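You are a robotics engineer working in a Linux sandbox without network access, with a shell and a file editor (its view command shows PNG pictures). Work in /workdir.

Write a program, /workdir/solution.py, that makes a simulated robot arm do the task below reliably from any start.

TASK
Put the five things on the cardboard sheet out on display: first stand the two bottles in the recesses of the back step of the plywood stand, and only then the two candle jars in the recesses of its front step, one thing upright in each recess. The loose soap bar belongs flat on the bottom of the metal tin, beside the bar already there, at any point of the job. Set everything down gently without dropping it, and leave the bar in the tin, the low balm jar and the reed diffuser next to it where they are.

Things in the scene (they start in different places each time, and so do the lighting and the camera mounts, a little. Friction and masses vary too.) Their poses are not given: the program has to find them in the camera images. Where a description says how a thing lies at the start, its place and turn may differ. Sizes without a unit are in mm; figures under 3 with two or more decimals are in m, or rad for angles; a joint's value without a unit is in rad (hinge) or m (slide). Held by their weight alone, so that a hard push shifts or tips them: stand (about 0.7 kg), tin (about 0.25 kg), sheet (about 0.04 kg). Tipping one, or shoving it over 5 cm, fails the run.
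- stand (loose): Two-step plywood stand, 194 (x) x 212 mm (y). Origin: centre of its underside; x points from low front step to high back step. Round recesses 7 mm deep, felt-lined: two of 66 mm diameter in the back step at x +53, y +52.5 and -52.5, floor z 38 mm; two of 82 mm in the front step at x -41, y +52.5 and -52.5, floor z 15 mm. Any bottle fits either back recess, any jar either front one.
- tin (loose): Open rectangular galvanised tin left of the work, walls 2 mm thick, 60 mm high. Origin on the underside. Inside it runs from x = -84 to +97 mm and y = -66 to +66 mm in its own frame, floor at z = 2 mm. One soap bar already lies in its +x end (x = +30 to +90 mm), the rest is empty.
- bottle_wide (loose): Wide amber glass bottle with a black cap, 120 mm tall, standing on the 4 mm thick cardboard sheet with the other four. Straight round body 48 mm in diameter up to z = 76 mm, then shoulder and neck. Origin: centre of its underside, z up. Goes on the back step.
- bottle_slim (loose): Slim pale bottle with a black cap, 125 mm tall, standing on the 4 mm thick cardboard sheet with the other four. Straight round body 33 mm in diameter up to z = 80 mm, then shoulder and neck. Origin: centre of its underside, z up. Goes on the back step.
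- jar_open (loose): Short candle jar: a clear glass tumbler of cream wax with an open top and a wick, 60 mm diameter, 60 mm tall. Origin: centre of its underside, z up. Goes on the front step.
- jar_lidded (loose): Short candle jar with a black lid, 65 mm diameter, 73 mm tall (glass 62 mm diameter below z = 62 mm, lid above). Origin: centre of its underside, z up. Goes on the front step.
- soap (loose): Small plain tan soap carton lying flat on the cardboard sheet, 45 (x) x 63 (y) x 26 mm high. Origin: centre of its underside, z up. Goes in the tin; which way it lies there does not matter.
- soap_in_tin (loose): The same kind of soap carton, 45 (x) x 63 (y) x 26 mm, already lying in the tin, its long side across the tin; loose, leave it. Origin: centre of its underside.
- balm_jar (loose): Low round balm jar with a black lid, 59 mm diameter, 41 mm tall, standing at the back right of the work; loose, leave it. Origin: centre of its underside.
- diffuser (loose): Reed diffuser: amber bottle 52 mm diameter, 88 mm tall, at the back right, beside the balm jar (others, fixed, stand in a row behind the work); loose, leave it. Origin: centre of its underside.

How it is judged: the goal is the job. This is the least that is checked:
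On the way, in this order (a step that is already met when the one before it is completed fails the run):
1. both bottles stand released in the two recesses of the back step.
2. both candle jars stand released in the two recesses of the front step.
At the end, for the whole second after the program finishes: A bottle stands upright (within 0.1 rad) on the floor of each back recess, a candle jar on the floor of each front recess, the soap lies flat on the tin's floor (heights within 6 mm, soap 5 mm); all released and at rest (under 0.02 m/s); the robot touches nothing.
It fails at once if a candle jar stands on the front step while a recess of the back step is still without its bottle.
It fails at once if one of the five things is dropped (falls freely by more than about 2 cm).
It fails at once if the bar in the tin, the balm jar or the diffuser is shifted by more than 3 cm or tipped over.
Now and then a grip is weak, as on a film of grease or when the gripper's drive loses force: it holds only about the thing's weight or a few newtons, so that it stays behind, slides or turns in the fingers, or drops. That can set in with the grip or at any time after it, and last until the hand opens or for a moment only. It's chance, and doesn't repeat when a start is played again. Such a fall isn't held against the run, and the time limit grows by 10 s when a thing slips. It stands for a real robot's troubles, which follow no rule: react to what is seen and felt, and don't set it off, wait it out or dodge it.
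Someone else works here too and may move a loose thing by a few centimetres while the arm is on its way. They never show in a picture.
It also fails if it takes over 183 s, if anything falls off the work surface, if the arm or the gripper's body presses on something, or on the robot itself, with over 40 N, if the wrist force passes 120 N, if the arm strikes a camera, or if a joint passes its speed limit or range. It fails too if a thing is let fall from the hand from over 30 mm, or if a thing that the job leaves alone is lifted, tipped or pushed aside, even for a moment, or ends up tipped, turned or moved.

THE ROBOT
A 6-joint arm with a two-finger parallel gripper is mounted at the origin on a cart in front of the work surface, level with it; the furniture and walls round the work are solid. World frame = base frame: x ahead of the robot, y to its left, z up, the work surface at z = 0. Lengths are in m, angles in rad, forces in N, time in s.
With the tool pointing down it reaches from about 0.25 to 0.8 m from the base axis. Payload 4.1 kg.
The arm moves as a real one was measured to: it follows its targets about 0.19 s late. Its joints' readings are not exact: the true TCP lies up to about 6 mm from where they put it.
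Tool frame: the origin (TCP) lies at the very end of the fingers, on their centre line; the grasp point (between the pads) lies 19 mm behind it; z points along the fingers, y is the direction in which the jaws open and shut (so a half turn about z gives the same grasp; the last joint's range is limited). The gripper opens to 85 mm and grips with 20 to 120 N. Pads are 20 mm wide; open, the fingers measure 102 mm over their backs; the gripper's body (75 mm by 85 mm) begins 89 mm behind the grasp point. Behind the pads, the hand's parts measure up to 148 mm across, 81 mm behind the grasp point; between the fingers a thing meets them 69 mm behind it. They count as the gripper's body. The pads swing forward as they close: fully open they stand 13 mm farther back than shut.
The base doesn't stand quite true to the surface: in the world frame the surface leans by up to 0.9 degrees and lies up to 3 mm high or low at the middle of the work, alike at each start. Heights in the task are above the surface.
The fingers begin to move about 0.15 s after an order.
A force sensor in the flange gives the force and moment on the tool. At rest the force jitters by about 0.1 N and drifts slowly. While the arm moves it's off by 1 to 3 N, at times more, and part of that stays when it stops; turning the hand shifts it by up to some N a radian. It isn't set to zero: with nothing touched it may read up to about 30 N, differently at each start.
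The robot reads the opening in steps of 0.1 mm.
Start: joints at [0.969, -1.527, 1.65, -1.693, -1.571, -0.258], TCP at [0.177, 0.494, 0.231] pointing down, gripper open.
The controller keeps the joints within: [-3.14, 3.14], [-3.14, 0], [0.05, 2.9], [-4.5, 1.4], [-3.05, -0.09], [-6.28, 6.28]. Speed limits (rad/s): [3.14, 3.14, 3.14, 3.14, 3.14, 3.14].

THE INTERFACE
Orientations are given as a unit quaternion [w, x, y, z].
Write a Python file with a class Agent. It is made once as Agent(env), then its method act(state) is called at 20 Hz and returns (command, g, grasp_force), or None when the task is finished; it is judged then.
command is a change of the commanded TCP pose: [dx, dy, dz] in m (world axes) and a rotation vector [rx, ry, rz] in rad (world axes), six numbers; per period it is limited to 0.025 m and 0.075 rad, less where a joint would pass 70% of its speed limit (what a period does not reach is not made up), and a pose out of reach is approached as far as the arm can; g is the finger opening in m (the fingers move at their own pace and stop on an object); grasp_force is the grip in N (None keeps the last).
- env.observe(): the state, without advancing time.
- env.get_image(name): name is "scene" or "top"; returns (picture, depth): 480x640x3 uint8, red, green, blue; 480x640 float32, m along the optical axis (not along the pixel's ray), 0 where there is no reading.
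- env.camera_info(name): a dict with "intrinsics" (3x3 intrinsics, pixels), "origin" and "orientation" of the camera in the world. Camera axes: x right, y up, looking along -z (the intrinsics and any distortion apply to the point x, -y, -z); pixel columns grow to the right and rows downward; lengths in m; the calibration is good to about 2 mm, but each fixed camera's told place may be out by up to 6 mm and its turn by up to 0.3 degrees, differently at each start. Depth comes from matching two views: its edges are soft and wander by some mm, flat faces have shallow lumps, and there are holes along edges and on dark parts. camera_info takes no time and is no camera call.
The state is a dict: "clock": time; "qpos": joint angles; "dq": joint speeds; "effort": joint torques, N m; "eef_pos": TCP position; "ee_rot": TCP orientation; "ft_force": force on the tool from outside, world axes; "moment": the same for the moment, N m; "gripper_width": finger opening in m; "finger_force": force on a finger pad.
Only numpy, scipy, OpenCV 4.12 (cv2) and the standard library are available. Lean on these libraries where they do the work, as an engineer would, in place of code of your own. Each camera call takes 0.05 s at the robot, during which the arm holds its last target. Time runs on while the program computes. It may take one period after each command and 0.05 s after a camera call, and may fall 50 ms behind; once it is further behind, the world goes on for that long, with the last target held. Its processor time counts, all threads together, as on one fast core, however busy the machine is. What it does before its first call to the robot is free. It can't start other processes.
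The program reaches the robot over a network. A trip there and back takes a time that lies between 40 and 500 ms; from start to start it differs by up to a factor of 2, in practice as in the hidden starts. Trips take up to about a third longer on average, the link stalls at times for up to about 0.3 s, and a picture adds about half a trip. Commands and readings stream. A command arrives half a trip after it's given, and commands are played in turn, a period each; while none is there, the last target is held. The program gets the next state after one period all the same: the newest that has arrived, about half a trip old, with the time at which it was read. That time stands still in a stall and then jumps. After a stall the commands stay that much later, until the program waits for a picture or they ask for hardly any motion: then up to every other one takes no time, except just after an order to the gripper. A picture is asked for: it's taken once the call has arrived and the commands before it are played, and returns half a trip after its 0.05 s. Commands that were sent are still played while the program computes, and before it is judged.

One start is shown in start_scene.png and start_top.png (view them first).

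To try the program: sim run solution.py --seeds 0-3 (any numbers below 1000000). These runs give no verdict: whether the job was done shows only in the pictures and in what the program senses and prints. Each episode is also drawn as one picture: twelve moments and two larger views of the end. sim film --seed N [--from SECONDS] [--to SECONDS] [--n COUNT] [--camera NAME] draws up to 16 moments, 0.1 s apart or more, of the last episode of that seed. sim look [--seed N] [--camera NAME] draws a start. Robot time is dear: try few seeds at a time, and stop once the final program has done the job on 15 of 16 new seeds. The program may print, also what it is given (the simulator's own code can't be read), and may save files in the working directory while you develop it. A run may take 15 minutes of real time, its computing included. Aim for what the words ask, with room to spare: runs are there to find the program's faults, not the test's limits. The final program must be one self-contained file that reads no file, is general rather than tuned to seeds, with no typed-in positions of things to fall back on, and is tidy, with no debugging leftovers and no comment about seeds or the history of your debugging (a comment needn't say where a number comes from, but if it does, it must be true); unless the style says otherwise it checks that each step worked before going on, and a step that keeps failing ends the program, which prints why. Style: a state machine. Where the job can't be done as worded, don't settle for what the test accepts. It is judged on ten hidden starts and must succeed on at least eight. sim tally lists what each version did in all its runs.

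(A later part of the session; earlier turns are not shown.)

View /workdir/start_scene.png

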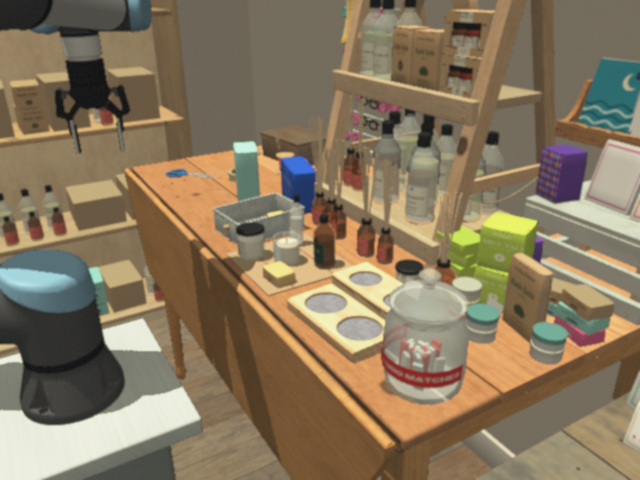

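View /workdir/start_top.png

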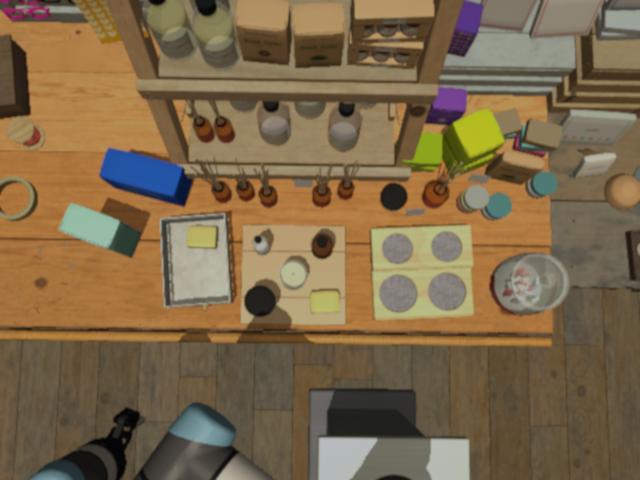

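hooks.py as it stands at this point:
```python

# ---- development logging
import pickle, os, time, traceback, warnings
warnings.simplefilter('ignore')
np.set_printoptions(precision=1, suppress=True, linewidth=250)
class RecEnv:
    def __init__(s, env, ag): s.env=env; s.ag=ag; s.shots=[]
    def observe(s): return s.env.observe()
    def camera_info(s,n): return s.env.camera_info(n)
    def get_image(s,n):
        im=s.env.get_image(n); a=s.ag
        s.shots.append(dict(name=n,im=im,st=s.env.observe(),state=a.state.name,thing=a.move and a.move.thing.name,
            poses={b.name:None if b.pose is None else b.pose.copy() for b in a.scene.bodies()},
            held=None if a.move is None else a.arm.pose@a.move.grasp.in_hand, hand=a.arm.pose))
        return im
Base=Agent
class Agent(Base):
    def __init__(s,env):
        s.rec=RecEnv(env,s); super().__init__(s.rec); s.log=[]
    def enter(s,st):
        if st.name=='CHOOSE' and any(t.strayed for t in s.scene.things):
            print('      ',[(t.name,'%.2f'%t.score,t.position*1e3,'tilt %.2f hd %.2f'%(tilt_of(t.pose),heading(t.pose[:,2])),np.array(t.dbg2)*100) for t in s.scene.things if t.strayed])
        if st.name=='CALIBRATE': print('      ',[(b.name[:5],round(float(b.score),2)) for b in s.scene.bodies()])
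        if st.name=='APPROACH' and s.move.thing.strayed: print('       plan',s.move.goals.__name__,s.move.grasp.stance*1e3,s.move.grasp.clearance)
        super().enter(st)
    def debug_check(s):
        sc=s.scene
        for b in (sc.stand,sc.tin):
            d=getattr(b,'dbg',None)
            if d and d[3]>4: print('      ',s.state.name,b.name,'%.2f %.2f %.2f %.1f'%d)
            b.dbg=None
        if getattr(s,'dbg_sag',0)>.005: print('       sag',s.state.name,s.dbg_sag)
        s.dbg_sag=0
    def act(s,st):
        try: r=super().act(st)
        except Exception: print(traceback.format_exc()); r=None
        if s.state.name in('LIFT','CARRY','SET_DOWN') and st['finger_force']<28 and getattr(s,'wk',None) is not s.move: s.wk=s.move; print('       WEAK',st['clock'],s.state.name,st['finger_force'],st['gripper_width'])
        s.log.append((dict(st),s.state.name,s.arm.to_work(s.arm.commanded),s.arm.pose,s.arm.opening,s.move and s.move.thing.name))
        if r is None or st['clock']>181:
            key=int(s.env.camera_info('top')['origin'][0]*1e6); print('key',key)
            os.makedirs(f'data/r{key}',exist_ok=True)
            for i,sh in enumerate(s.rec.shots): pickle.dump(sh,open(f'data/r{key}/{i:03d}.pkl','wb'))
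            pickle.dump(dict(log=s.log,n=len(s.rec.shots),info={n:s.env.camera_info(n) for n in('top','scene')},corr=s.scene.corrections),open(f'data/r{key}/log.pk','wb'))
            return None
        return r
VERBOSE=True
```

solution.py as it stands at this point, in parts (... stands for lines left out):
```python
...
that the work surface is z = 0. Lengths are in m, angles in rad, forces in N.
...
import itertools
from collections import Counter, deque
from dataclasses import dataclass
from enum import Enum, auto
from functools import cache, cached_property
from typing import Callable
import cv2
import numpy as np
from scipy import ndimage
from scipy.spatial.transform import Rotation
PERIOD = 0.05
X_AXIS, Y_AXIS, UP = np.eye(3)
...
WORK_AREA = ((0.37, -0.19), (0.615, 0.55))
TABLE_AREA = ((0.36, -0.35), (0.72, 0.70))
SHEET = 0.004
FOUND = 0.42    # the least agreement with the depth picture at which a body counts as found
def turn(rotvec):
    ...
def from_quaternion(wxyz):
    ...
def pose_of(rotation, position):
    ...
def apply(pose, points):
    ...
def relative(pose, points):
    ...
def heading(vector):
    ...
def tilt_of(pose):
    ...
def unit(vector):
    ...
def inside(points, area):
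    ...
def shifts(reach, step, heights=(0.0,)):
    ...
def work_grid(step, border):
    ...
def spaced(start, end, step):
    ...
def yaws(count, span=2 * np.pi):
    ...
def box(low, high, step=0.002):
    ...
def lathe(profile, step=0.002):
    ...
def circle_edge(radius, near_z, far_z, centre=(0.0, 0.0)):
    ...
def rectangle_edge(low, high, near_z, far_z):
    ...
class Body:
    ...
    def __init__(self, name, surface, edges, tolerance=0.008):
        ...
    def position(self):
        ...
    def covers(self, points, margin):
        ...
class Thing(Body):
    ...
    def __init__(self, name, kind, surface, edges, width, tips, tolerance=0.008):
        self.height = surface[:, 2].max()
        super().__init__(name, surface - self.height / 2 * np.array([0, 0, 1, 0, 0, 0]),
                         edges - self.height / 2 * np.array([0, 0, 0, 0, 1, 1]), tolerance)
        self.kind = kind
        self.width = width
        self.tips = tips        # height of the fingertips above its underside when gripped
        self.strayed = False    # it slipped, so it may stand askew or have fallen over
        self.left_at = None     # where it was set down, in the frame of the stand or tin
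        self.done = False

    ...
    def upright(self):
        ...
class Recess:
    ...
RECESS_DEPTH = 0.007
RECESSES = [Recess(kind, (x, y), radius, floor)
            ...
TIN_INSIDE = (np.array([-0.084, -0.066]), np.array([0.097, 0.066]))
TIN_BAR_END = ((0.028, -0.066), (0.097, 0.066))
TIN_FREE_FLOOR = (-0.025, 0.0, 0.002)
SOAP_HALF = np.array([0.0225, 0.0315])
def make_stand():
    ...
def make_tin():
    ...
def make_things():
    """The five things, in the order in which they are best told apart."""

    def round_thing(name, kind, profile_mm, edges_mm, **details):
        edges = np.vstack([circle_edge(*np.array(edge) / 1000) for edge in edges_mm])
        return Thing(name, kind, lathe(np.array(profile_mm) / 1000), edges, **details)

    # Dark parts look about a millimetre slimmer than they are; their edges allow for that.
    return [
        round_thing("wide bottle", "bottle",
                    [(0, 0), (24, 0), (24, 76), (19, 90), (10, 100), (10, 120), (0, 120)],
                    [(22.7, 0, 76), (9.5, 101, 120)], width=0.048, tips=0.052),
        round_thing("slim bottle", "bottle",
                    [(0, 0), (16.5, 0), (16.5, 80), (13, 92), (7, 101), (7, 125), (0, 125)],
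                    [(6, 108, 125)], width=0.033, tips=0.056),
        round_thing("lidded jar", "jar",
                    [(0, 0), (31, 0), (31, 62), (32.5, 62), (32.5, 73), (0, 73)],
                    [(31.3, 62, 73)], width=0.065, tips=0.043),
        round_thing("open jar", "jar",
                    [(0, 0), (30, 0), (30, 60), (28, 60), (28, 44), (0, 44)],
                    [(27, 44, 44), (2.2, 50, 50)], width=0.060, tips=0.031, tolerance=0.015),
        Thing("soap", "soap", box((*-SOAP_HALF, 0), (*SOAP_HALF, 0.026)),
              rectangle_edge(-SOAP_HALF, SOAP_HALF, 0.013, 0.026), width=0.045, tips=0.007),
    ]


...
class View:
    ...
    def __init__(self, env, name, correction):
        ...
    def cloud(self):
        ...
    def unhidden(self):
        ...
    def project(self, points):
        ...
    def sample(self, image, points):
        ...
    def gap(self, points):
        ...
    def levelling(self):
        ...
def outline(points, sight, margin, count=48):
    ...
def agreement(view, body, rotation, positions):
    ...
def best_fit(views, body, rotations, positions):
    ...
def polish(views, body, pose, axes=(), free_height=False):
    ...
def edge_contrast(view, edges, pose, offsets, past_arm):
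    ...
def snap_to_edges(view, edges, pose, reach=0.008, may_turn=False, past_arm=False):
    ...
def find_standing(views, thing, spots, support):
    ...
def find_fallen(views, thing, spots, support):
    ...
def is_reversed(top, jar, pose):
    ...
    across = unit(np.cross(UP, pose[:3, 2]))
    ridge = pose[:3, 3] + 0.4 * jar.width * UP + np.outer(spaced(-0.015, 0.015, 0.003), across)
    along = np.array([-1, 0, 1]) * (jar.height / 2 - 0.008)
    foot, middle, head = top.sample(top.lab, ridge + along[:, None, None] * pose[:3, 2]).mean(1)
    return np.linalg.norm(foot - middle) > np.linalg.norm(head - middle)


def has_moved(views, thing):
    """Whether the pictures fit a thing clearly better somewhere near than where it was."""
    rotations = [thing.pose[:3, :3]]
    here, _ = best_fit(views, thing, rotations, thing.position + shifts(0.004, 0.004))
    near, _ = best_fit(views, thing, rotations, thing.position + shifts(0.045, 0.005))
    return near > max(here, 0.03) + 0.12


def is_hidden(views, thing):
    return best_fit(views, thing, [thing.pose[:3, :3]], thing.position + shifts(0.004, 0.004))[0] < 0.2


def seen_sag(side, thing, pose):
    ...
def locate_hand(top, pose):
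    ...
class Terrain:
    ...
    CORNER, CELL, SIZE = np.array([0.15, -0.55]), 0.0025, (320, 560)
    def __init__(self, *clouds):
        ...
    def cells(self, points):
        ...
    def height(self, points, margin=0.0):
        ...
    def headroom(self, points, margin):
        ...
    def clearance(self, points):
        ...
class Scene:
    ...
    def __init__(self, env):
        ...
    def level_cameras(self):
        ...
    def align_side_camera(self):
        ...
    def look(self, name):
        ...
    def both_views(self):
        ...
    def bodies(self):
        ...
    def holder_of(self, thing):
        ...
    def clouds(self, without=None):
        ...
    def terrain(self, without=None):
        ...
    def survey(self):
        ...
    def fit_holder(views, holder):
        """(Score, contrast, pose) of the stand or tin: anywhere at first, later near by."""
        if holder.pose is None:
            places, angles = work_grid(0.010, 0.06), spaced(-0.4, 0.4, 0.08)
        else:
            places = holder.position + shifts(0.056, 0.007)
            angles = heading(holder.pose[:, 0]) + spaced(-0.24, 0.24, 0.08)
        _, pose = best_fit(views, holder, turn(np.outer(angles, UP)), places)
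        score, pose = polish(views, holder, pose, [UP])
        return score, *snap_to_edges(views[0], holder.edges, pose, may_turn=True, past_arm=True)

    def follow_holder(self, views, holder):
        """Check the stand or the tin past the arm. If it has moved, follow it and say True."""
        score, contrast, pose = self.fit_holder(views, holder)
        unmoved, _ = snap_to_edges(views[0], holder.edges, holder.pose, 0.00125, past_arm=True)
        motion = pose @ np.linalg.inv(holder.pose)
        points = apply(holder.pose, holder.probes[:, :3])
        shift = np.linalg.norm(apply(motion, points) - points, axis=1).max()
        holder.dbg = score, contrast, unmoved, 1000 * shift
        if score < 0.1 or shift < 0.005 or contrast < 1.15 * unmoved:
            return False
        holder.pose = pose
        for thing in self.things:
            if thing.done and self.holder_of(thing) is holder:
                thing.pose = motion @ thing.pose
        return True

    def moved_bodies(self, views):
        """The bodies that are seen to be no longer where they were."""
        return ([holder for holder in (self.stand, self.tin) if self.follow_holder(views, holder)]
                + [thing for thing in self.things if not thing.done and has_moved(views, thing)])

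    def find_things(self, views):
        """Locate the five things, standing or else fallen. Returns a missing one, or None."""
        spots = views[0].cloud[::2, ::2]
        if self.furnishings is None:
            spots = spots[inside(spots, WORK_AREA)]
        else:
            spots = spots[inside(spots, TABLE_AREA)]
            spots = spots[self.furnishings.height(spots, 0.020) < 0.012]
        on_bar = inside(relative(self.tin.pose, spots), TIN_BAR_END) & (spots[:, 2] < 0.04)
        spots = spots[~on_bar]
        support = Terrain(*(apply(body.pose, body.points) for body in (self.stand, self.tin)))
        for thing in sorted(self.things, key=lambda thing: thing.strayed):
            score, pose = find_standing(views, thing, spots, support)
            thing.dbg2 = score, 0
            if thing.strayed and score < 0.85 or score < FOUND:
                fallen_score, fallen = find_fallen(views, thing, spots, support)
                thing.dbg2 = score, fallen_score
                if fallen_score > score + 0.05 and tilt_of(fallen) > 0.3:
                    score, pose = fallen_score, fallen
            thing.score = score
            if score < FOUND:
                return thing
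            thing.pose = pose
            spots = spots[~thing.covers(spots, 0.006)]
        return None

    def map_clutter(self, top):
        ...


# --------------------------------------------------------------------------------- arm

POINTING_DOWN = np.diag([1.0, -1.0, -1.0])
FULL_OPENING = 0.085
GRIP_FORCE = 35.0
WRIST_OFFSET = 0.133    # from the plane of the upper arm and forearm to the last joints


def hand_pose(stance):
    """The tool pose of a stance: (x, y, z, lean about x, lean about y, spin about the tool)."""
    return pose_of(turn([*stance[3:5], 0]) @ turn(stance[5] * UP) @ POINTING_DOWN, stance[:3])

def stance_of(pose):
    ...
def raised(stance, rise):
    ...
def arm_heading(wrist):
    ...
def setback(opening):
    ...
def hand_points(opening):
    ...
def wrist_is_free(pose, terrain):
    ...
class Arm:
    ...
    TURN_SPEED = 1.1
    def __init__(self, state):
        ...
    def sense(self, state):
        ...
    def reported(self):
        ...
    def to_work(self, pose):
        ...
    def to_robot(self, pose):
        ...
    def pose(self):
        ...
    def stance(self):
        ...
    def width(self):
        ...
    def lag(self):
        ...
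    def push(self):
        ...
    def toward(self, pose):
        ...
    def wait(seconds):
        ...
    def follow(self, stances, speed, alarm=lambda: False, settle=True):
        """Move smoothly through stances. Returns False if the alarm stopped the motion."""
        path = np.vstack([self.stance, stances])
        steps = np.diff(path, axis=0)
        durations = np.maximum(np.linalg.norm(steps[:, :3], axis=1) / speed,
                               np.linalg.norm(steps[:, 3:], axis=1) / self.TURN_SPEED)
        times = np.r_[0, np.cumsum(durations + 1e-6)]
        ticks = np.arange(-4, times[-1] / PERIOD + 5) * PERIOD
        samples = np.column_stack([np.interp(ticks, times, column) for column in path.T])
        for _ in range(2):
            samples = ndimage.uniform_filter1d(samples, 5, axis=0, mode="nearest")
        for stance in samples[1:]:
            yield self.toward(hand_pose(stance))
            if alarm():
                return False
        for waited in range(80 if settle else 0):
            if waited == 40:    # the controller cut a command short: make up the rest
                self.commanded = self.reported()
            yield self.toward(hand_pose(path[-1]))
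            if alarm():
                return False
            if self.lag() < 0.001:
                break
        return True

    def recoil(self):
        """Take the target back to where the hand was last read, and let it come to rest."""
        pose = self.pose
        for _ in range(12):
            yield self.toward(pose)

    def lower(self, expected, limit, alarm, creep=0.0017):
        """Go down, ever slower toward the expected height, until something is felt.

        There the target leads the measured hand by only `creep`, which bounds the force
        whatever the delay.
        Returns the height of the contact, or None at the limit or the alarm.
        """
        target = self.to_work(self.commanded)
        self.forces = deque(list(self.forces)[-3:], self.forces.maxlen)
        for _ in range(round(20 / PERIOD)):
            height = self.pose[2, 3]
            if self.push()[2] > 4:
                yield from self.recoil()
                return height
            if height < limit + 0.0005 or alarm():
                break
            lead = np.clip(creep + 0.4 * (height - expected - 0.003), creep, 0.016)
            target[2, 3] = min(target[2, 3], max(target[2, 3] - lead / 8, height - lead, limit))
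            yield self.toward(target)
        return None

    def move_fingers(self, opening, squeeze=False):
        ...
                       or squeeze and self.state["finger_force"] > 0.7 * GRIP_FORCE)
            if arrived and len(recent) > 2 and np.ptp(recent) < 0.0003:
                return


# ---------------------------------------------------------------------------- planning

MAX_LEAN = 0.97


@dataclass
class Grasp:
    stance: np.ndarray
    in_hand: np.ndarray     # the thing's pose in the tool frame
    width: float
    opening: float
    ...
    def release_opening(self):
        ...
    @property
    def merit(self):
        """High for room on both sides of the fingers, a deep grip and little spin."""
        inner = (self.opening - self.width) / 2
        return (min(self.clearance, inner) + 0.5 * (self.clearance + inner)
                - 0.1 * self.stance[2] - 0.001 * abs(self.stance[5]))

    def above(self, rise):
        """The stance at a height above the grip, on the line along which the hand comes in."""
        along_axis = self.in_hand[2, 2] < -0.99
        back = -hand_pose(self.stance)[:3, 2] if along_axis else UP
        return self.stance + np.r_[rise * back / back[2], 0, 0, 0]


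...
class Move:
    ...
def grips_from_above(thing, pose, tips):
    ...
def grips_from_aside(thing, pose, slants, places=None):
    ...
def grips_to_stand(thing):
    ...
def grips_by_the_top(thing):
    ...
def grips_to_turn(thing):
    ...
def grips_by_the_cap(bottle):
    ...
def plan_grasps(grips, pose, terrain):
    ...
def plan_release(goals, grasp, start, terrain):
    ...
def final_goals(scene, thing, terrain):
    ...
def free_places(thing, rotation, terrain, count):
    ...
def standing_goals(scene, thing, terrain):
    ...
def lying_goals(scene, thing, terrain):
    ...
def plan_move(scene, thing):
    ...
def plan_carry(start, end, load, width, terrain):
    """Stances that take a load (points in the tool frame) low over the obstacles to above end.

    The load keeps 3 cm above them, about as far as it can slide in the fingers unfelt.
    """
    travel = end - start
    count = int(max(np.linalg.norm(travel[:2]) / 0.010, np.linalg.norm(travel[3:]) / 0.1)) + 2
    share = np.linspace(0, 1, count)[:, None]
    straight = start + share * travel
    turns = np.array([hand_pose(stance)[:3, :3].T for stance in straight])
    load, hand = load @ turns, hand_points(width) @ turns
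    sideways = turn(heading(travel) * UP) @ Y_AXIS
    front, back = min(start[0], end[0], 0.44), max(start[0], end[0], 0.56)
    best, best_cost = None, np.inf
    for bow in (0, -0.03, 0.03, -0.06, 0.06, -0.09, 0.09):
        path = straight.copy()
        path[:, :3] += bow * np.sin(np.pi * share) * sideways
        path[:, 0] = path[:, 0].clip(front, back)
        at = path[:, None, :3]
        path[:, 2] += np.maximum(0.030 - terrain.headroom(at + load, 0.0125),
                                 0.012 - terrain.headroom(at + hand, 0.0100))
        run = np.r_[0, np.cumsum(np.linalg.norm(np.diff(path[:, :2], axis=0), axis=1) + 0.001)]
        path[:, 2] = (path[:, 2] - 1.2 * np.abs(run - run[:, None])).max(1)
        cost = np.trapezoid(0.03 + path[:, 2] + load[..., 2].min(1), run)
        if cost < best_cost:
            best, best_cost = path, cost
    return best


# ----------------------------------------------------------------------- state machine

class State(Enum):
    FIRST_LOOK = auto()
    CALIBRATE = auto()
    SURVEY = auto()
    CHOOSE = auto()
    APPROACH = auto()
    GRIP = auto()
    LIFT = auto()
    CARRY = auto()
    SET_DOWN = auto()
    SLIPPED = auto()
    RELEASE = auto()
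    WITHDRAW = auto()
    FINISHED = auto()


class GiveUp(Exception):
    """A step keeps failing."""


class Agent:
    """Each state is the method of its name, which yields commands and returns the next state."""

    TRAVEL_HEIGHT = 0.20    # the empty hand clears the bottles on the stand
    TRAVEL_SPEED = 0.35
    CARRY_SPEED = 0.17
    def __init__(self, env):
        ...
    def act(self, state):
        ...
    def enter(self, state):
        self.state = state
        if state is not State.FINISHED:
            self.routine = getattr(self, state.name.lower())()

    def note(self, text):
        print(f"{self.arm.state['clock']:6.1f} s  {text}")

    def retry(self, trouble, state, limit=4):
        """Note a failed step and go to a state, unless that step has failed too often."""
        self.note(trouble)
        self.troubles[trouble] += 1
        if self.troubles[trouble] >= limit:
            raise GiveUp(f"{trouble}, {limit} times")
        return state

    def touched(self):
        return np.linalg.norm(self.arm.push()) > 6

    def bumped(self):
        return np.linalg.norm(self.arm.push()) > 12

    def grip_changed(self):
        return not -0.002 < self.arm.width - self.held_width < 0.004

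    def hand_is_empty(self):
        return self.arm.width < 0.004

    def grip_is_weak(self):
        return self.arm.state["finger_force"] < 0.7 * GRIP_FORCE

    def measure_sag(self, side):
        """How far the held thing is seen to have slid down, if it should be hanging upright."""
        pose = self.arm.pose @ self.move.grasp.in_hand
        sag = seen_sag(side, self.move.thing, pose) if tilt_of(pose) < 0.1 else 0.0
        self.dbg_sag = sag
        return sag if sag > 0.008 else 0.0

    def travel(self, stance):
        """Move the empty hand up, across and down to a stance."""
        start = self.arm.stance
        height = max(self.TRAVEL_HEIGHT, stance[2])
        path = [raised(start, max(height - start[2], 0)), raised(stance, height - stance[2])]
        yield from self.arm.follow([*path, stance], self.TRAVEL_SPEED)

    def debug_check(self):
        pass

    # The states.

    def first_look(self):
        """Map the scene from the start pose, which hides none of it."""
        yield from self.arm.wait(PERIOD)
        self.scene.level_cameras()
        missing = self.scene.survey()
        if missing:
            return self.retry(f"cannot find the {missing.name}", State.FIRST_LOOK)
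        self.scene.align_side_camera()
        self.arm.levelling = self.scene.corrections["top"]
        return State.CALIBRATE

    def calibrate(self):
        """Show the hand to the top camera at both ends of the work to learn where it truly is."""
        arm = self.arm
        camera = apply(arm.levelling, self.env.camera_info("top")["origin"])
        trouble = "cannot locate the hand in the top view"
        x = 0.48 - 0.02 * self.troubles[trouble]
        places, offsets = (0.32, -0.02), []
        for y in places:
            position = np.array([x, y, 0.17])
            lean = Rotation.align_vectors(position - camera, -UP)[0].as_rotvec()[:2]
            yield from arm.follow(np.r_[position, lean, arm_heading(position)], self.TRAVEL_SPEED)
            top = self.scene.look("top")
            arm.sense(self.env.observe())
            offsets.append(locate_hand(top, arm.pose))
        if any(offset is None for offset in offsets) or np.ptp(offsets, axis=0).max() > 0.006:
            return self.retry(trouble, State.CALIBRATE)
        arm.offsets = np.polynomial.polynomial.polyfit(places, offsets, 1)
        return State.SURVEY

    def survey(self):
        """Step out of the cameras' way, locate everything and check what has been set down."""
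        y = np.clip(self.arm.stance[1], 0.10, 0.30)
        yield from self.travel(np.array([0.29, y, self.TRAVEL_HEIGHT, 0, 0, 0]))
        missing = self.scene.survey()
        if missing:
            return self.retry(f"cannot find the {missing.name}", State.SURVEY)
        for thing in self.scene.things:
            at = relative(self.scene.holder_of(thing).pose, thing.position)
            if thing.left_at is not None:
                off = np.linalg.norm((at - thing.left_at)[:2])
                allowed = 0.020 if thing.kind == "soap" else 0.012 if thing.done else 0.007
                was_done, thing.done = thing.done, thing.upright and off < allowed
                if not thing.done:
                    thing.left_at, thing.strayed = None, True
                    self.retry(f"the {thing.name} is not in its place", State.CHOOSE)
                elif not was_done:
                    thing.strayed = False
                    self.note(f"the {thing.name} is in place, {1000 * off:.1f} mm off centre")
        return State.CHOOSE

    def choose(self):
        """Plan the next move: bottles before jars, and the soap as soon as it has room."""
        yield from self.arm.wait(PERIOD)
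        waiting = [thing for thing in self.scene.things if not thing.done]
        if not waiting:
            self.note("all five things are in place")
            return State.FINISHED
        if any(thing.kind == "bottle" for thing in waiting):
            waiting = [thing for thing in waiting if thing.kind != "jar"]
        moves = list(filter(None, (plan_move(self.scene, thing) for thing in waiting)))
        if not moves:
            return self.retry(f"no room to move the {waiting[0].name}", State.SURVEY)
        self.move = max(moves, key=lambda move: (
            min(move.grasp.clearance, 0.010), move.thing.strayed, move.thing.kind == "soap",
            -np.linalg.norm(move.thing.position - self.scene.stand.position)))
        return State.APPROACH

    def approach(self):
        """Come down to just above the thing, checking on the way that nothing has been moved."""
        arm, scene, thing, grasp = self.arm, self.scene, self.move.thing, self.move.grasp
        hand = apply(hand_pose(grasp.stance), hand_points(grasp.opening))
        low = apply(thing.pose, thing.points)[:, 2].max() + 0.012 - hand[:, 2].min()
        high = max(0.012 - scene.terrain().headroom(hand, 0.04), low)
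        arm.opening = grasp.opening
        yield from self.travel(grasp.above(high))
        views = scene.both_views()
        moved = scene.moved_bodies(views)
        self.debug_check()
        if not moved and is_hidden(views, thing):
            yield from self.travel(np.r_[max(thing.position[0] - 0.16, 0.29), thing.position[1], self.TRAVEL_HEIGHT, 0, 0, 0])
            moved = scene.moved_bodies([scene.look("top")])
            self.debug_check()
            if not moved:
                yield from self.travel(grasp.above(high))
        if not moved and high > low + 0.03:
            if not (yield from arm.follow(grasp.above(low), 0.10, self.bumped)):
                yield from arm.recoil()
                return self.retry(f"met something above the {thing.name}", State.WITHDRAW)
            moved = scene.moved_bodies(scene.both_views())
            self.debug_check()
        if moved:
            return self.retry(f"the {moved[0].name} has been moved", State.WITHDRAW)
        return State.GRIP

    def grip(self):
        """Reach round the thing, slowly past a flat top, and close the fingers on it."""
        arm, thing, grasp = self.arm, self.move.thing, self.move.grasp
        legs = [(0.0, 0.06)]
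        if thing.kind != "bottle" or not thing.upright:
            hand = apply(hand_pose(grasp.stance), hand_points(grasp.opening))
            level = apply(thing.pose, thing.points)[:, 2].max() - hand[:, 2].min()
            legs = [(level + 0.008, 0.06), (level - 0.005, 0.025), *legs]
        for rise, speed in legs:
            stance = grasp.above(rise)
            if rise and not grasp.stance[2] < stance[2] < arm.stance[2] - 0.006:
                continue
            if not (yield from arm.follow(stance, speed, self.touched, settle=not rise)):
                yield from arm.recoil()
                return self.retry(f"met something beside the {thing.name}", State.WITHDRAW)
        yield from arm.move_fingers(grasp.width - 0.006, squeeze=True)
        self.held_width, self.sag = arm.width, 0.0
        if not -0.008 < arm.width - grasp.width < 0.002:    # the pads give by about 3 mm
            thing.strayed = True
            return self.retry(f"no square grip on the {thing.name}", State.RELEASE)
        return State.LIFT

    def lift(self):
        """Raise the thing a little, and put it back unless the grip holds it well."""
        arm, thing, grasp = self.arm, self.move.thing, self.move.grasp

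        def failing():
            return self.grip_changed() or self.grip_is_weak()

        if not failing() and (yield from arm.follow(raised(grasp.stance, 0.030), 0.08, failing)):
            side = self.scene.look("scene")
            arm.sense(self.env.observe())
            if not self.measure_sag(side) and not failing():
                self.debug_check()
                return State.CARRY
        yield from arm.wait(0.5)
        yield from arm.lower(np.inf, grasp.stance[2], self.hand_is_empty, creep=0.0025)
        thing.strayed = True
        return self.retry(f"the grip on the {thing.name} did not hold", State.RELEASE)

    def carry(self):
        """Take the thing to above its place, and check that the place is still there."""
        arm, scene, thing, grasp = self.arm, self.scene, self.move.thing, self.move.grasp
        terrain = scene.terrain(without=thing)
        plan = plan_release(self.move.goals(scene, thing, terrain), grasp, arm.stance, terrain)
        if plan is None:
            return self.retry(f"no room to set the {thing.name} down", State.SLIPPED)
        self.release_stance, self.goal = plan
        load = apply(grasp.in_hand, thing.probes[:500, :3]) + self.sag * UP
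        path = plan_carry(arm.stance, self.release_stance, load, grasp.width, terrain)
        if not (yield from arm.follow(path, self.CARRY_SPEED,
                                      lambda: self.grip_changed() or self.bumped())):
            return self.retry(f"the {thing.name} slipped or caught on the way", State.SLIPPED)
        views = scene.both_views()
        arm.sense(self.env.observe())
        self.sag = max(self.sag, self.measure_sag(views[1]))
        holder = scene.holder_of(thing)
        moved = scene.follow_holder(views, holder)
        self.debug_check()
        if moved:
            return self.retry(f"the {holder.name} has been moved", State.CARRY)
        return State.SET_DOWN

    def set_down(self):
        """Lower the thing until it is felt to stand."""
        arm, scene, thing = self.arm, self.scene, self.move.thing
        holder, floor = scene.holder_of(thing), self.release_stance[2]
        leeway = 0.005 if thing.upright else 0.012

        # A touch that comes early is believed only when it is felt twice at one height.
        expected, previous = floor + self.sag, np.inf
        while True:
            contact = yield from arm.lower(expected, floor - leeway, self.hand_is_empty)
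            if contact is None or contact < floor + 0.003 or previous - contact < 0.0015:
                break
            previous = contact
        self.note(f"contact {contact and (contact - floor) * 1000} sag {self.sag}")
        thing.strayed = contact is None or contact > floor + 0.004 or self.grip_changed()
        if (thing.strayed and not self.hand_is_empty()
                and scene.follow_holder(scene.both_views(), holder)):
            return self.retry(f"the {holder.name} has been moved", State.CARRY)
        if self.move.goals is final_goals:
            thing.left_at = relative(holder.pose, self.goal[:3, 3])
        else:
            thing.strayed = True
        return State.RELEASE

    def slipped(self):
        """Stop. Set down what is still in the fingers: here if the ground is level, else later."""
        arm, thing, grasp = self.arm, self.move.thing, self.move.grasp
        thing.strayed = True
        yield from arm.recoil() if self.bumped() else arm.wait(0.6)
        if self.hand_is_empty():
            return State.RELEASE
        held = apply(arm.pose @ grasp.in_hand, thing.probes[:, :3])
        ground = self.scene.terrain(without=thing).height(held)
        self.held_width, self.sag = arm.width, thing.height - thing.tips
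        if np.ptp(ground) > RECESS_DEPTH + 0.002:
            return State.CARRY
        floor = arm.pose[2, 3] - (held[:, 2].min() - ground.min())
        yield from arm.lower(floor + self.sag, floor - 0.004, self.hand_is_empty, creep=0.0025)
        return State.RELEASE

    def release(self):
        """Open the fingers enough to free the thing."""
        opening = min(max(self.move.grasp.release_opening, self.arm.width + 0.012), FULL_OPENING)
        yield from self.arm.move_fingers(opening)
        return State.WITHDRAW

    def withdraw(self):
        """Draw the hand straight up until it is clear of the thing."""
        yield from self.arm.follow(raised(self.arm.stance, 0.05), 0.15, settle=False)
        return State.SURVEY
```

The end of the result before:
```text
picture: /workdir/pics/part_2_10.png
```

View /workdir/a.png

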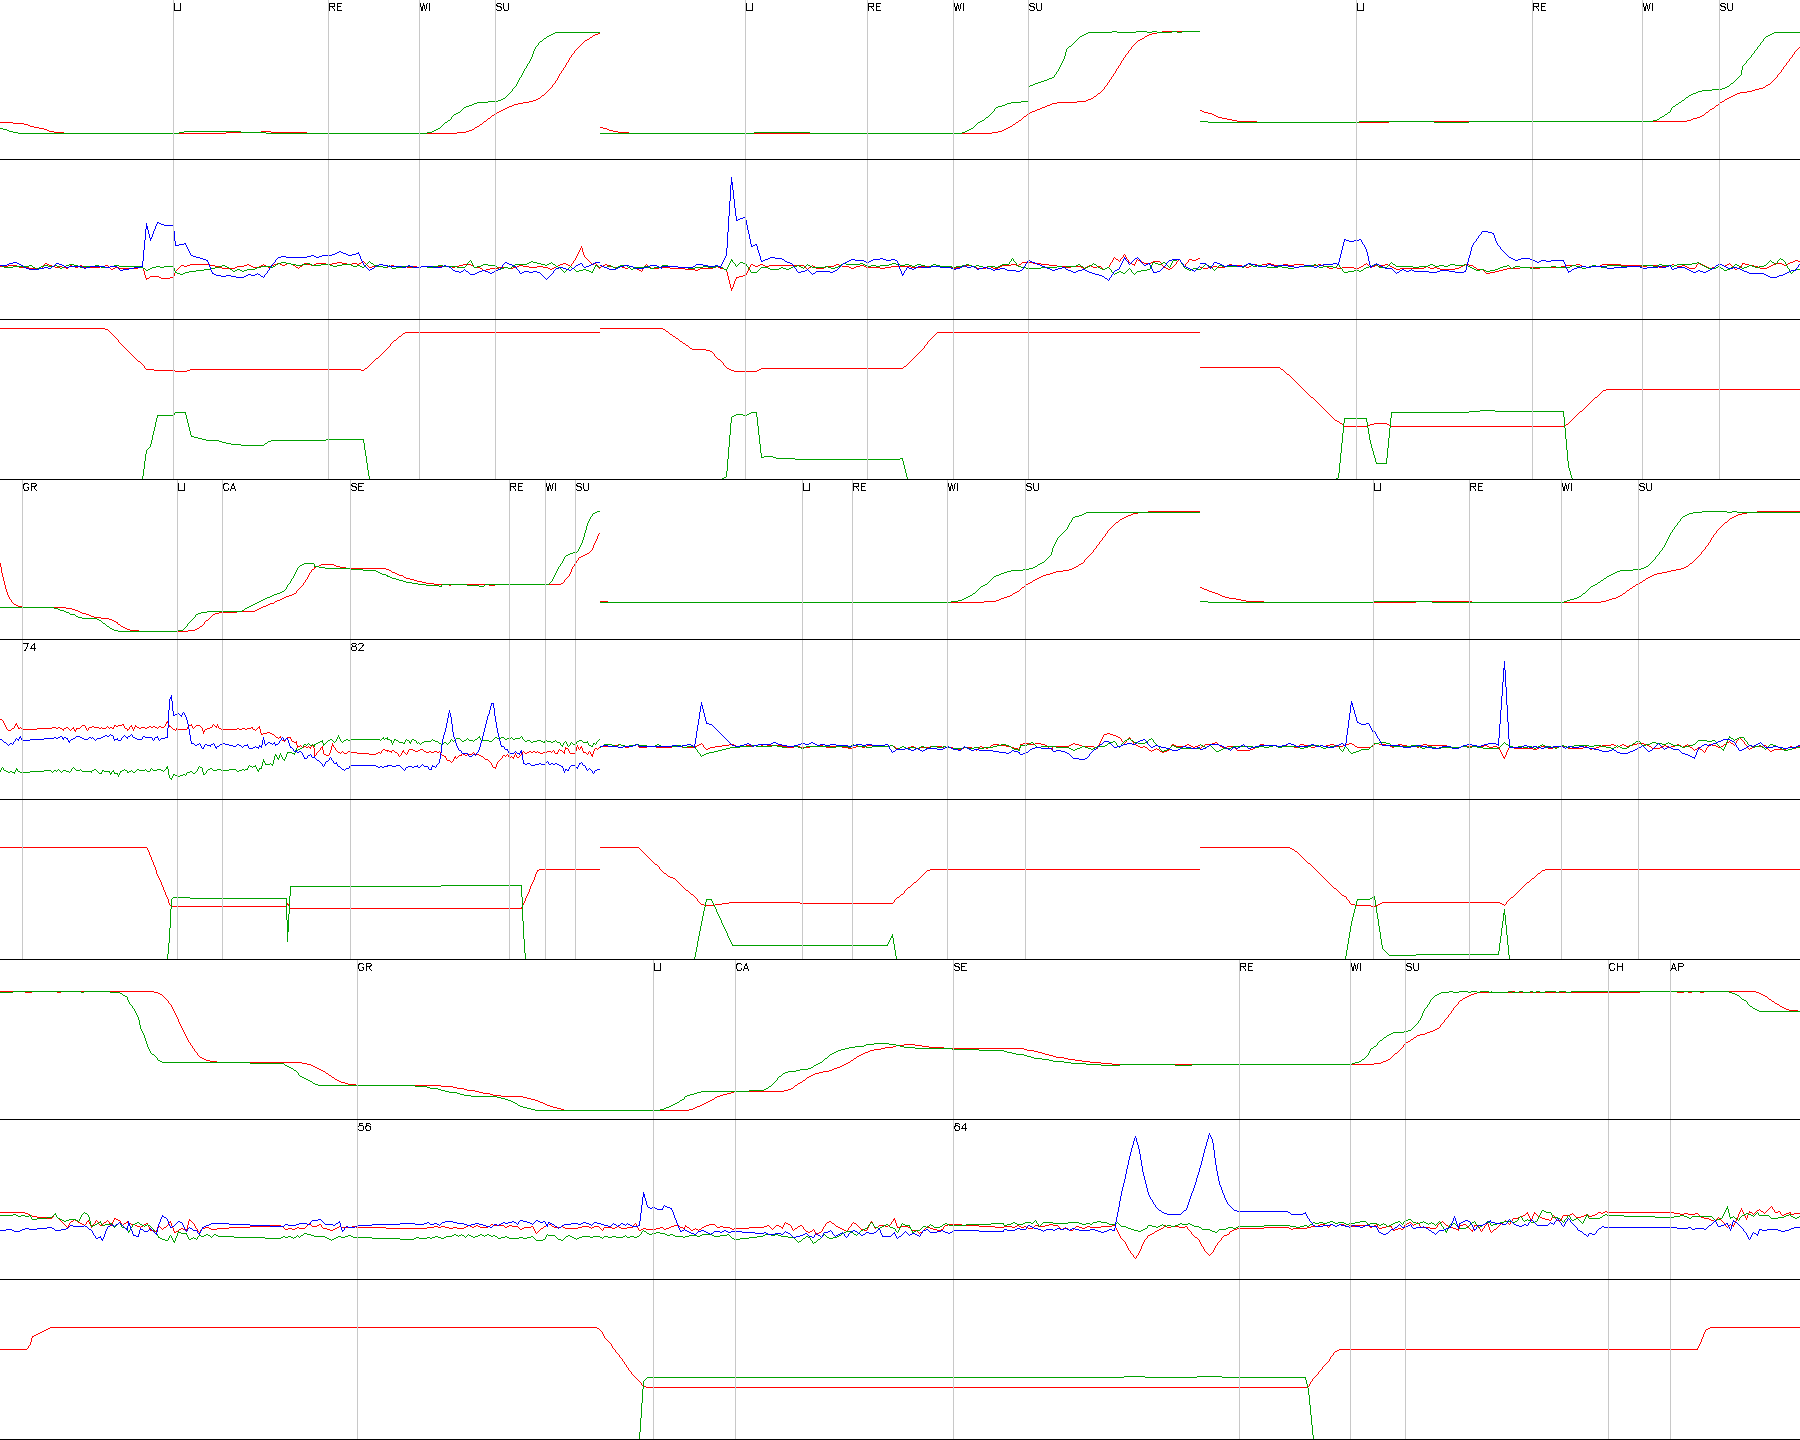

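```bash
cd /workdir; python3 - <<'E'
import re
s=open('solution.py').read()
def rep(a,b,n=1):
    global s
    assert s.count(a)==n,(a,s.count(a))
    s=s.replace(a,b)
s=re.sub(r'\n *(thing|holder)\.(dbg2?|score) = [^\n]*','',s)
s=re.sub(r'\n *self\.(debug_check\(\)|dbg_sag = sag)','',s)
rep("    def debug_check(self):\n        pass\n\n","")
rep("if fallen_score > score + 0.05 and tilt_of(fallen) > 0.3:","if fallen_score > score + 0.05 and (tilt_of(fallen) > 0.3 or score < FOUND):")
rep("shift < 0.005 or","shift < 0.008 or")
rep("work_grid(0.010, 0.06)","work_grid(0.010, 0.05)")
rep('''    return best_fit(views, thing, [thing.pose[:3, :3]], thing.position + shifts(0.004, 0.004))[0] < 0.2
''','''    return fit_near(views, thing, 0.005) < 0.2
''')
rep('''def has_moved(views, thing):
    """Whether the pictures fit a thing clearly better somewhere near than where it was."""
    rotations = [thing.pose[:3, :3]]
    here, _ = best_fit(views, thing, rotations, thing.position + shifts(0.004, 0.004))
    near, _ = best_fit(views, thing, rotations, thing.position + shifts(0.045, 0.005))
    return near > max(here, 0.03) + 0.12
''','''def fit_near(views, thing, reach):
    """The best agreement of a thing within reach of where it was."""
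    return best_fit(views, thing, [thing.pose[:3, :3]], thing.position + shifts(reach, 0.005))[0]


def has_moved(views, thing):
    return fit_near(views, thing, 0.045) > max(fit_near(views, thing, 0.005), 0.03) + 0.12
''')
rep('''            if waited == 40:    # the controller cut a command short: make up the rest
                self.commanded = self.reported()
''','''            if waited == 40 and np.abs(self.state["dq"]).max() < 0.01:
                self.commanded = self.reported()    # a command was cut short: make up the rest
''')
rep("def lower(self, expected, limit, alarm, creep=0.0017):","def lower(self, expected, limit, alarm, creep):")
rep('''        self.left_at = None     # where it was set down, in the frame of the stand or tin
''','''        self.left_at = None     # where it was set down, in the frame of the stand
''')
rep('''    def find_things(self, views):''','''    def is_in_place(self, thing):
        """Whether the soap lies flat in the tin, or a thing stands where it was set in a recess."""
        at = relative(self.holder_of(thing).pose, thing.position)
        if thing.kind == "soap":
            return thing.upright and inside(at, TIN_INSIDE) and at[2] < thing.height
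        if thing.left_at is None or not thing.upright:
            return False
        radius = next(recess.radius for recess in RECESSES if recess.kind == thing.kind)
        play = np.clip(radius - thing.width / 2 - 0.003, 0.007, 0.011)
        return np.linalg.norm((at - thing.left_at)[:2]) < play + (0.004 if thing.done else 0)

    def find_things(self, views):''')
rep('''WRIST_OFFSET = 0.133''','''CREEP, LONG_CREEP = 0.0017, 0.0025      # the target's lead while feeling for contact
WRIST_OFFSET = 0.133''')
rep("    LIFT = auto()\n","    LIFT = auto()\n    REGRIP = auto()\n")
a=s.index("    def grip_is_weak(self):")
s=s[:a]+'''    def grip_is_weak(self):
        return self.arm.state["finger_force"] < 0.8 * GRIP_FORCE

    def grip_falters(self):
        """Allow for a slide once the grip is felt to be weak. True when that first happens."""
        thing = self.move.thing
        possible = min(thing.height - thing.tips, UNFELT_SLIDE)
        if self.sag < possible and self.grip_is_weak():
            self.note(f"the grip on the {thing.name} has gone weak")
            self.sag = possible
            return True
        return False

    def carry_fails(self):
        self.grip_falters()
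        return self.grip_changed() or self.bumped()

    def measure_sag(self, side):
        """How far the held thing is seen to have slid down, if it should be hanging upright."""
        pose = self.arm.pose @ self.move.grasp.in_hand
        sag = seen_sag(side, self.move.thing, pose) if tilt_of(pose) < 0.1 else 0.0
        return sag if sag > 0.008 else 0.0

    def travel(self, stance):
        """Move the empty hand up, across and down to a stance."""
        start = self.arm.stance
        furnishings = self.scene.furnishings.height(np.linspace(start[:3], stance[:3]), 0.055)
        height = max(self.TRAVEL_HEIGHT, stance[2], furnishings.max() + 0.015)
        path = [raised(start, max(height - start[2], 0)), raised(stance, height - stance[2])]
        yield from self.arm.follow([*path, stance], self.TRAVEL_SPEED)

    def step_aside(self, x, y):
        """Hold the empty hand upright over a point, out of the top camera's way."""
        yield from self.travel(np.array([x, y, self.TRAVEL_HEIGHT, 0, 0, 0]))

    # The states.

    def first_look(self):
        """Map the scene from the start pose, which hides none of it."""
        yield from self.arm.wait(PERIOD)
        self.scene.level_cameras()
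        missing = self.scene.survey()
        if missing:
            return self.retry(f"cannot find the {missing.name}", State.FIRST_LOOK)
        self.scene.align_side_camera()
        self.arm.levelling = self.scene.corrections["top"]
        return State.CALIBRATE

    def calibrate(self):
        """Show the hand to the top camera at both ends of the work to learn where it truly is."""
        arm = self.arm
        camera = apply(arm.levelling, self.env.camera_info("top")["origin"])
        trouble = "cannot locate the hand in the top view"
        x = 0.48 - 0.02 * self.troubles[trouble]
        places, offsets = (0.32, -0.02), []
        for y in places:
            position = np.array([x, y, 0.17])
            lean = Rotation.align_vectors(position - camera, -UP)[0].as_rotvec()[:2]
            yield from arm.follow(np.r_[position, lean, arm_heading(position)], self.TRAVEL_SPEED)
            top = self.scene.look("top")
            arm.sense(self.env.observe())
            offsets.append(locate_hand(top, arm.pose))
        if any(offset is None for offset in offsets) or np.ptp(offsets, axis=0).max() > 0.006:
            return self.retry(trouble, State.CALIBRATE)
        arm.offsets = np.polynomial.polynomial.polyfit(places, offsets, 1)
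        return State.SURVEY

    def survey(self):
        """Step out of the cameras' way, locate everything and check what has been set down."""
        yield from self.step_aside(self.CLEAR_OF_TABLE, np.clip(self.arm.stance[1], 0.10, 0.30))
        missing = self.scene.survey()
        if missing:
            return self.retry(f"cannot find the {missing.name}", State.SURVEY)
        for thing in self.scene.things:
            was_done, thing.done = thing.done, self.scene.is_in_place(thing)
            if thing.done and not was_done:
                thing.strayed = False
                self.note(f"the {thing.name} is in place")
            elif not thing.done and thing.left_at is not None:
                thing.left_at, thing.strayed = None, True
                self.count(f"the {thing.name} is not in its place")
        return State.CHOOSE

    def choose(self):
        """Plan the next move: bottles before jars, and the soap as soon as it has room."""
        yield from self.arm.wait(PERIOD)
        waiting = [thing for thing in self.scene.things if not thing.done]
        if not waiting:
            self.note("all five things are in place")
            return State.FINISHED
        if any(thing.kind == "bottle" for thing in waiting):
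            waiting = [thing for thing in waiting if thing.kind != "jar"]
        moves = list(filter(None, (plan_move(self.scene, thing) for thing in waiting)))
        if not moves:
            return self.retry(f"no room to move the {waiting[0].name}", State.SURVEY)
        self.move = max(moves, key=lambda move: (
            min(move.grasp.clearance, 0.010), move.thing.strayed, move.thing.kind == "soap",
            -np.linalg.norm(move.thing.position - self.scene.stand.position)))
        return State.APPROACH

    def approach(self):
        """Come down to just above the thing, checking on the way that nothing has been moved."""
        arm, scene, thing, grasp = self.arm, self.scene, self.move.thing, self.move.grasp
        low = grasp.rise_to_top(thing) + 0.012
        high = max(0.012 - scene.terrain().headroom(grasp.open_hand(), 0.04), low)
        arm.opening = grasp.opening
        yield from self.travel(grasp.above(high))
        views = scene.both_views()
        moved = scene.moved_bodies(views)
        if not moved and is_hidden(views, thing):
            x, y = thing.position[:2]
            yield from self.step_aside(max(x - 0.16, self.CLEAR_OF_TABLE), y)
            moved = scene.moved_bodies([scene.look("top")])
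            if not moved:
                yield from self.travel(grasp.above(high))
        if not moved and high > low + 0.03:
            if not (yield from arm.follow(grasp.above(low), 0.10, self.bumped)):
                yield from arm.recoil()
                return self.retry(f"met something above the {thing.name}", State.WITHDRAW)
            moved = scene.moved_bodies(scene.both_views())
        if moved:
            return self.retry(f"the {moved[0].name} has been moved", State.WITHDRAW)
        return State.GRIP

    def grip(self):
        """Reach round the thing, slowly past a blunt top, and close the fingers on it."""
        arm, thing, grasp = self.arm, self.move.thing, self.move.grasp
        legs = []
        if thing.kind != "bottle" or not thing.upright:
            top = grasp.rise_to_top(thing)
            legs = [(rise, speed) for rise, speed in ((top + 0.008, 0.06), (top - 0.005, 0.025))
                    if 0 < rise < arm.stance[2] - grasp.stance[2] - 0.006]
        for rise, speed in [*legs, (0.0, 0.06)]:
            if not (yield from arm.follow(grasp.above(rise), speed, self.touched, settle=not rise)):
                yield from arm.recoil()
                return self.retry(f"met something beside the {thing.name}", State.WITHDRAW)
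        yield from arm.move_fingers(grasp.width - 0.006, squeeze=True)
        self.held_width, self.sag = arm.width, 0.0
        if not -0.008 < arm.width - grasp.width < 0.002:    # the pads give by about 3 mm
            thing.strayed = True
            return self.retry(f"no square grip on the {thing.name}", State.RELEASE)
        return State.LIFT

    def lift(self):
        """Raise the thing a little, and put it back unless the grip holds it well."""
        arm, thing, grasp = self.arm, self.move.thing, self.move.grasp

        def failing():
            return self.grip_changed() or self.grip_is_weak()

        if not failing() and (yield from arm.follow(raised(grasp.stance, 0.030), 0.08, failing)):
            side = self.scene.look("scene")
            arm.sense(self.env.observe())
            if not self.measure_sag(side) and not failing():
                return State.CARRY
        yield from arm.wait(0.5)
        yield from arm.lower(np.inf, grasp.stance[2], self.hand_is_empty, LONG_CREEP)
        self.count(f"the grip on the {thing.name} did not hold", limit=6)
        if thing.upright and not self.grip_changed():
            return State.REGRIP
        thing.strayed = True
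        return State.RELEASE

    def regrip(self):
        """Let go of a thing that is back where it stood, to grip it afresh."""
        yield from self.arm.move_fingers(self.move.grasp.release_opening)
        return State.GRIP

    def carry(self):
        """Take the thing to above its place, and check that the place is still there."""
        arm, scene, thing, grasp = self.arm, self.scene, self.move.thing, self.move.grasp
        terrain = scene.terrain(without=thing)
        plan = plan_release(self.move.goals(scene, thing, terrain), grasp, arm.stance, terrain)
        if plan is None:
            return self.retry(f"no room to set the {thing.name} down", State.SLIPPED)
        self.release_stance, self.goal = plan
        load = apply(grasp.in_hand, thing.probes[:500, :3]) + self.sag * UP
        path = plan_carry(arm.stance, self.release_stance, load, grasp.width, terrain)
        if not (yield from arm.follow(path, self.CARRY_SPEED, self.carry_fails)):
            return self.retry(f"the {thing.name} slipped or caught on the way", State.SLIPPED)
        views = scene.both_views()
        arm.sense(self.env.observe())
        self.sag = max(self.sag, self.measure_sag(views[1]))
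        holder = scene.holder_of(thing)
        if scene.follow_holder(views, holder) and not self.hand_is_empty():
            return self.retry(f"the {holder.name} has been moved", State.CARRY)
        return State.SET_DOWN

    def set_down(self):
        """Lower the thing until it is felt to stand, or is surely down."""
        arm, scene, thing = self.arm, self.scene, self.move.thing
        holder, floor = scene.holder_of(thing), self.release_stance[2]
        limit = floor - (0.005 if thing.upright else 0.012)
        contact, previous = None, np.inf
        for _ in range(6):
            allowed_for = self.sag
            contact = yield from arm.lower(floor + self.sag, limit,
                                           lambda: self.hand_is_empty() or self.grip_falters(),
                                           LONG_CREEP if self.sag else CREEP)
            if contact is None and self.sag > allowed_for:
                continue
            # An early touch is believed only when it is felt twice at one height.
            if contact is None or contact < floor + 0.003 or previous - contact < 0.0015:
                break
            previous = contact
        else:
            raise GiveUp(f"the {thing.name} finds no firm footing")
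        thing.strayed = contact is None or contact > floor + 0.004 or self.grip_changed()
        if thing.strayed and not self.hand_is_empty():
            if scene.follow_holder(scene.both_views(), holder):
                return self.retry(f"the {holder.name} has been moved", State.CARRY)
        if self.move.goals is final_goals:
            thing.left_at = relative(holder.pose, self.goal[:3, 3])
        else:
            thing.strayed = True
            self.count(f"had to set the {thing.name} aside to grip it anew")
        return State.RELEASE

    def slipped(self):
        """Stop. Set down what is still in the fingers: here if the ground is level, else later."""
        arm, thing, grasp = self.arm, self.move.thing, self.move.grasp
        thing.strayed = True
        yield from arm.recoil() if self.bumped() else arm.wait(0.6)
        if self.hand_is_empty():
            return State.RELEASE
        held = apply(arm.pose @ grasp.in_hand, thing.probes[:, :3])
        ground = self.scene.terrain(without=thing).height(held)
        self.held_width, self.sag = arm.width, thing.height - thing.tips
        if np.ptp(ground) > RECESS_DEPTH + 0.002:
            return State.CARRY
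        floor = arm.pose[2, 3] - (held[:, 2].min() - ground.min())
        yield from arm.lower(floor + self.sag, floor - 0.004, self.hand_is_empty, LONG_CREEP)
        return State.RELEASE

    def release(self):
        """Open the fingers enough to free the thing."""
        opening = min(max(self.move.grasp.release_opening, self.arm.width + 0.012), FULL_OPENING)
        yield from self.arm.move_fingers(opening)
        return State.WITHDRAW

    def withdraw(self):
        """Draw the hand straight up until it is clear of the thing."""
        yield from self.arm.follow(raised(self.arm.stance, 0.05), 0.15, settle=False)
        return State.SURVEY
'''
rep('''    def retry(self, trouble, state, limit=4):
        """Note a failed step and go to a state, unless that step has failed too often."""
        self.note(trouble)
        self.troubles[trouble] += 1
        if self.troubles[trouble] >= limit:
            raise GiveUp(f"{trouble}, {limit} times")
        return state
''','''    def count(self, trouble, limit=4):
        """Note a failed step, and give up if it has failed too often."""
        self.note(trouble)
        self.troubles[trouble] += 1
        if self.troubles[trouble] >= limit:
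            raise GiveUp(f"{trouble}, {limit} times")

    def retry(self, trouble, state):
        self.count(trouble)
        return state
''')
rep("    TRAVEL_SPEED = 0.35\n","    CLEAR_OF_TABLE = 0.29   # the x at which the hand hides none of the table\n    TRAVEL_SPEED = 0.35\n")
rep("MAX_LEAN = 0.97\n","MAX_LEAN = 0.97\nUNFELT_SLIDE = 0.030    # about how far a thing can slide in the fingers before they close further\n")
rep('''    """Stances that take a load (points in the tool frame) low over the obstacles to above end.

    The load keeps 3 cm above them, about as far as it can slide in the fingers unfelt.
    """''','''    """Stances that take a load (points in the tool frame) low over the obstacles to above end."""''')
rep("np.maximum(0.030 - terrain.headroom(at + load","np.maximum(UNFELT_SLIDE - terrain.headroom(at + load")
rep('''    def above(self, rise):''','''    def open_hand(self):
        """Points of the open hand round the thing."""
        return apply(hand_pose(self.stance), hand_points(self.opening))

    def rise_to_top(self, thing):
        """The height above the grip at which the open fingertips pass the thing's top."""
        return apply(thing.pose, thing.points)[:, 2].max() - self.open_hand()[:, 2].min()

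    def above(self, rise):''')
open('solution.py','w').write(s)

open('hooks.py','w').write(open('hooks.py').read().split("Base=Agent")[0]+'''Base=Agent
class Agent(Base):
    def __init__(s,env):
        s.rec=RecEnv(env,s); super().__init__(s.rec); s.log=[]
    def enter(s,st):
        if st.name=='CHOOSE':
            for t in s.scene.things:
                if t.strayed: print('      ',t.name,t.position*1e3,'tilt %.2f hd %.2f'%(tilt_of(t.pose),heading(t.pose[:,2])))
            if s.move and s.move.thing.left_at is not None: t=s.move.thing;print('       off',(relative(s.scene.holder_of(t).pose,t.position)-t.left_at)[:2]*1e3)
        if st.name=='APPROACH' and (s.move.thing.strayed or s.move.grasp.clearance<.01): print('       plan',s.move.thing.name,s.move.goals.__name__,s.move.grasp.stance*1e3,s.move.grasp.clearance)
        if st.name=='RELEASE' and s.state.name=='SET_DOWN': print('       contact %.1f sag %.0f'%(1e3*(s.arm.pose[2,3]-s.release_stance[2]),1e3*s.sag))
        super().enter(st)
    def act(s,st):
        try: r=super().act(st)
        except Exception: print(traceback.format_exc()); r=None
        s.log.append((dict(st),s.state.name,s.arm.to_work(s.arm.commanded),s.arm.pose,s.arm.opening,s.move and s.move.thing.name))
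        if r is None or st['clock']>181:
            key=int(s.env.camera_info('top')['origin'][0]*1e6); print('key',key)
            os.makedirs(f'data/r{key}',exist_ok=True)
            for i,sh in enumerate(s.rec.shots): pickle.dump(sh,open(f'data/r{key}/{i:03d}.pkl','wb'))
            pickle.dump(dict(log=s.log,n=len(s.rec.shots),info={n:s.env.camera_info(n) for n in('top','scene')},corr=s.scene.corrections),open(f'data/r{key}/log.pk','wb'))
            return None
        return r
''')
E
cat > shove.py <<'E'

# ---- development fault injection: make the belief stale, as if things had been moved late
Logged=Agent
class Agent(Logged):
    def __init__(s,env):
        super().__init__(env); s.seen=set(); s.rng=np.random.default_rng(int(env.camera_info('top')['origin'][0]*1e6))
    def nudge(s,b):
        a=s.rng.uniform(0,6.28); b.pose=b.pose.copy(); b.pose[:2,3]+=.022*np.array([np.cos(a),np.sin(a)]); print('       NUDGE',b.name)
    def choose(s):
        for t in s.scene.things:
            if t.name in('soap','open jar') and t.name not in s.seen and (t.kind=='soap' or sum(x.done for x in s.scene.things)>=3): s.seen.add(t.name); s.nudge(t)
        return (yield from super().choose())
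    def carry(s):
        t=s.move.thing
        if t.name in('wide bottle','soap','lidded jar') and (t.name,1) not in s.seen: s.seen.add((t.name,1)); s.nudge(s.scene.holder_of(t))
        return (yield from super().carry())
E
grep -n "dbg\|debug\|\.score" solution.py; awk 'length>100' solution.py; cat solution.py hooks.py shove.py > dev.py; sim run dev.py --seeds 14-17
```

```text
    return grips_from_aside(bottle, bottle.pose, [tilt_of(bottle.pose)], [bottle.height / 2 - 0.009])
    goals = [goal for spin in yaws(12) for goal in free_places(thing, spin @ flat, terrain, 40)[::8]]
seed 14: stopped at 0.00 s: the program stopped with an error, or used up its computing time (0.0 s)
  peaks (forces smoothed over 0.04 s; joint_speed as a share of its limit): {'wrist_N': 0.0, 'joint_speed': 0.0}
  printed:
    Traceback (most recent call last):
      File "/workdir/dev.py", line 1429, in __init__
        super().__init__(env); s.seen=set(); s.rng=np.random.default_rng(int(env.camera_info('top')['origin'][0]*1e6))
        ~~~~~~~~~~~~~~~~^^^^^
      File "/workdir/dev.py", line 1404, in __init__
        s.rec=RecEnv(env,s); super().__init__(s.rec); s.log=[]
              ^^^^^^
    NameError: name 'RecEnv' is not defined. Did you mean: 'Recess'?
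seed 15: stopped at 0.00 s: the program stopped with an error, or used up its computing time (0.0 s)
  peaks (forces smoothed over 0.04 s; joint_speed as a share of its limit): {'wrist_N': 0.0, 'joint_speed': 0.0}
  printed:
    Traceback (most recent call last):
      File "/workdir/dev.py", line 1429, in __init__
        super().__init__(env); s.seen=set(); s.rng=np.random.default_rng(int(env.camera_info('top')['origin'][0]*1e6))
        ~~~~~~~~~~~~~~~~^^^^^
      File "/workdir/dev.py", line 1404, in __init__
        s.rec=RecEnv(env,s); super().__init__(s.rec); s.log=[]
              ^^^^^^
    NameError: name 'RecEnv' is not defined. Did you mean: 'Recess'?
seed 16: stopped at 0.00 s: the program stopped with an error, or used up its computing time (0.0 s)
  peaks (forces smoothed over 0.04 s; joint_speed as a share of its limit): {'wrist_N': 0.0, 'joint_speed': 0.0}
  printed:
    Traceback (most recent call last):
      File "/workdir/dev.py", line 1429, in __init__
        super().__init__(env); s.seen=set(); s.rng=np.random.default_rng(int(env.camera_info('top')['origin'][0]*1e6))
        ~~~~~~~~~~~~~~~~^^^^^
      File "/workdir/dev.py", line 1404, in __init__
        s.rec=RecEnv(env,s); super().__init__(s.rec); s.log=[]
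              ^^^^^^
    NameError: name 'RecEnv' is not defined. Did you mean: 'Recess'?
seed 17: stopped at 0.00 s: the program stopped with an error, or used up its computing time (0.0 s)
  peaks (forces smoothed over 0.04 s; joint_speed as a share of its limit): {'wrist_N': 0.0, 'joint_speed': 0.0}
  printed:
    Traceback (most recent call last):
      File "/workdir/dev.py", line 1429, in __init__
        super().__init__(env); s.seen=set(); s.rng=np.random.default_rng(int(env.camera_info('top')['origin'][0]*1e6))
        ~~~~~~~~~~~~~~~~^^^^^
      File "/workdir/dev.py", line 1404, in __init__
        s.rec=RecEnv(env,s); super().__init__(s.rec); s.log=[]
              ^^^^^^
    NameError: name 'RecEnv' is not defined. Did you mean: 'Recess'?
4 run
```

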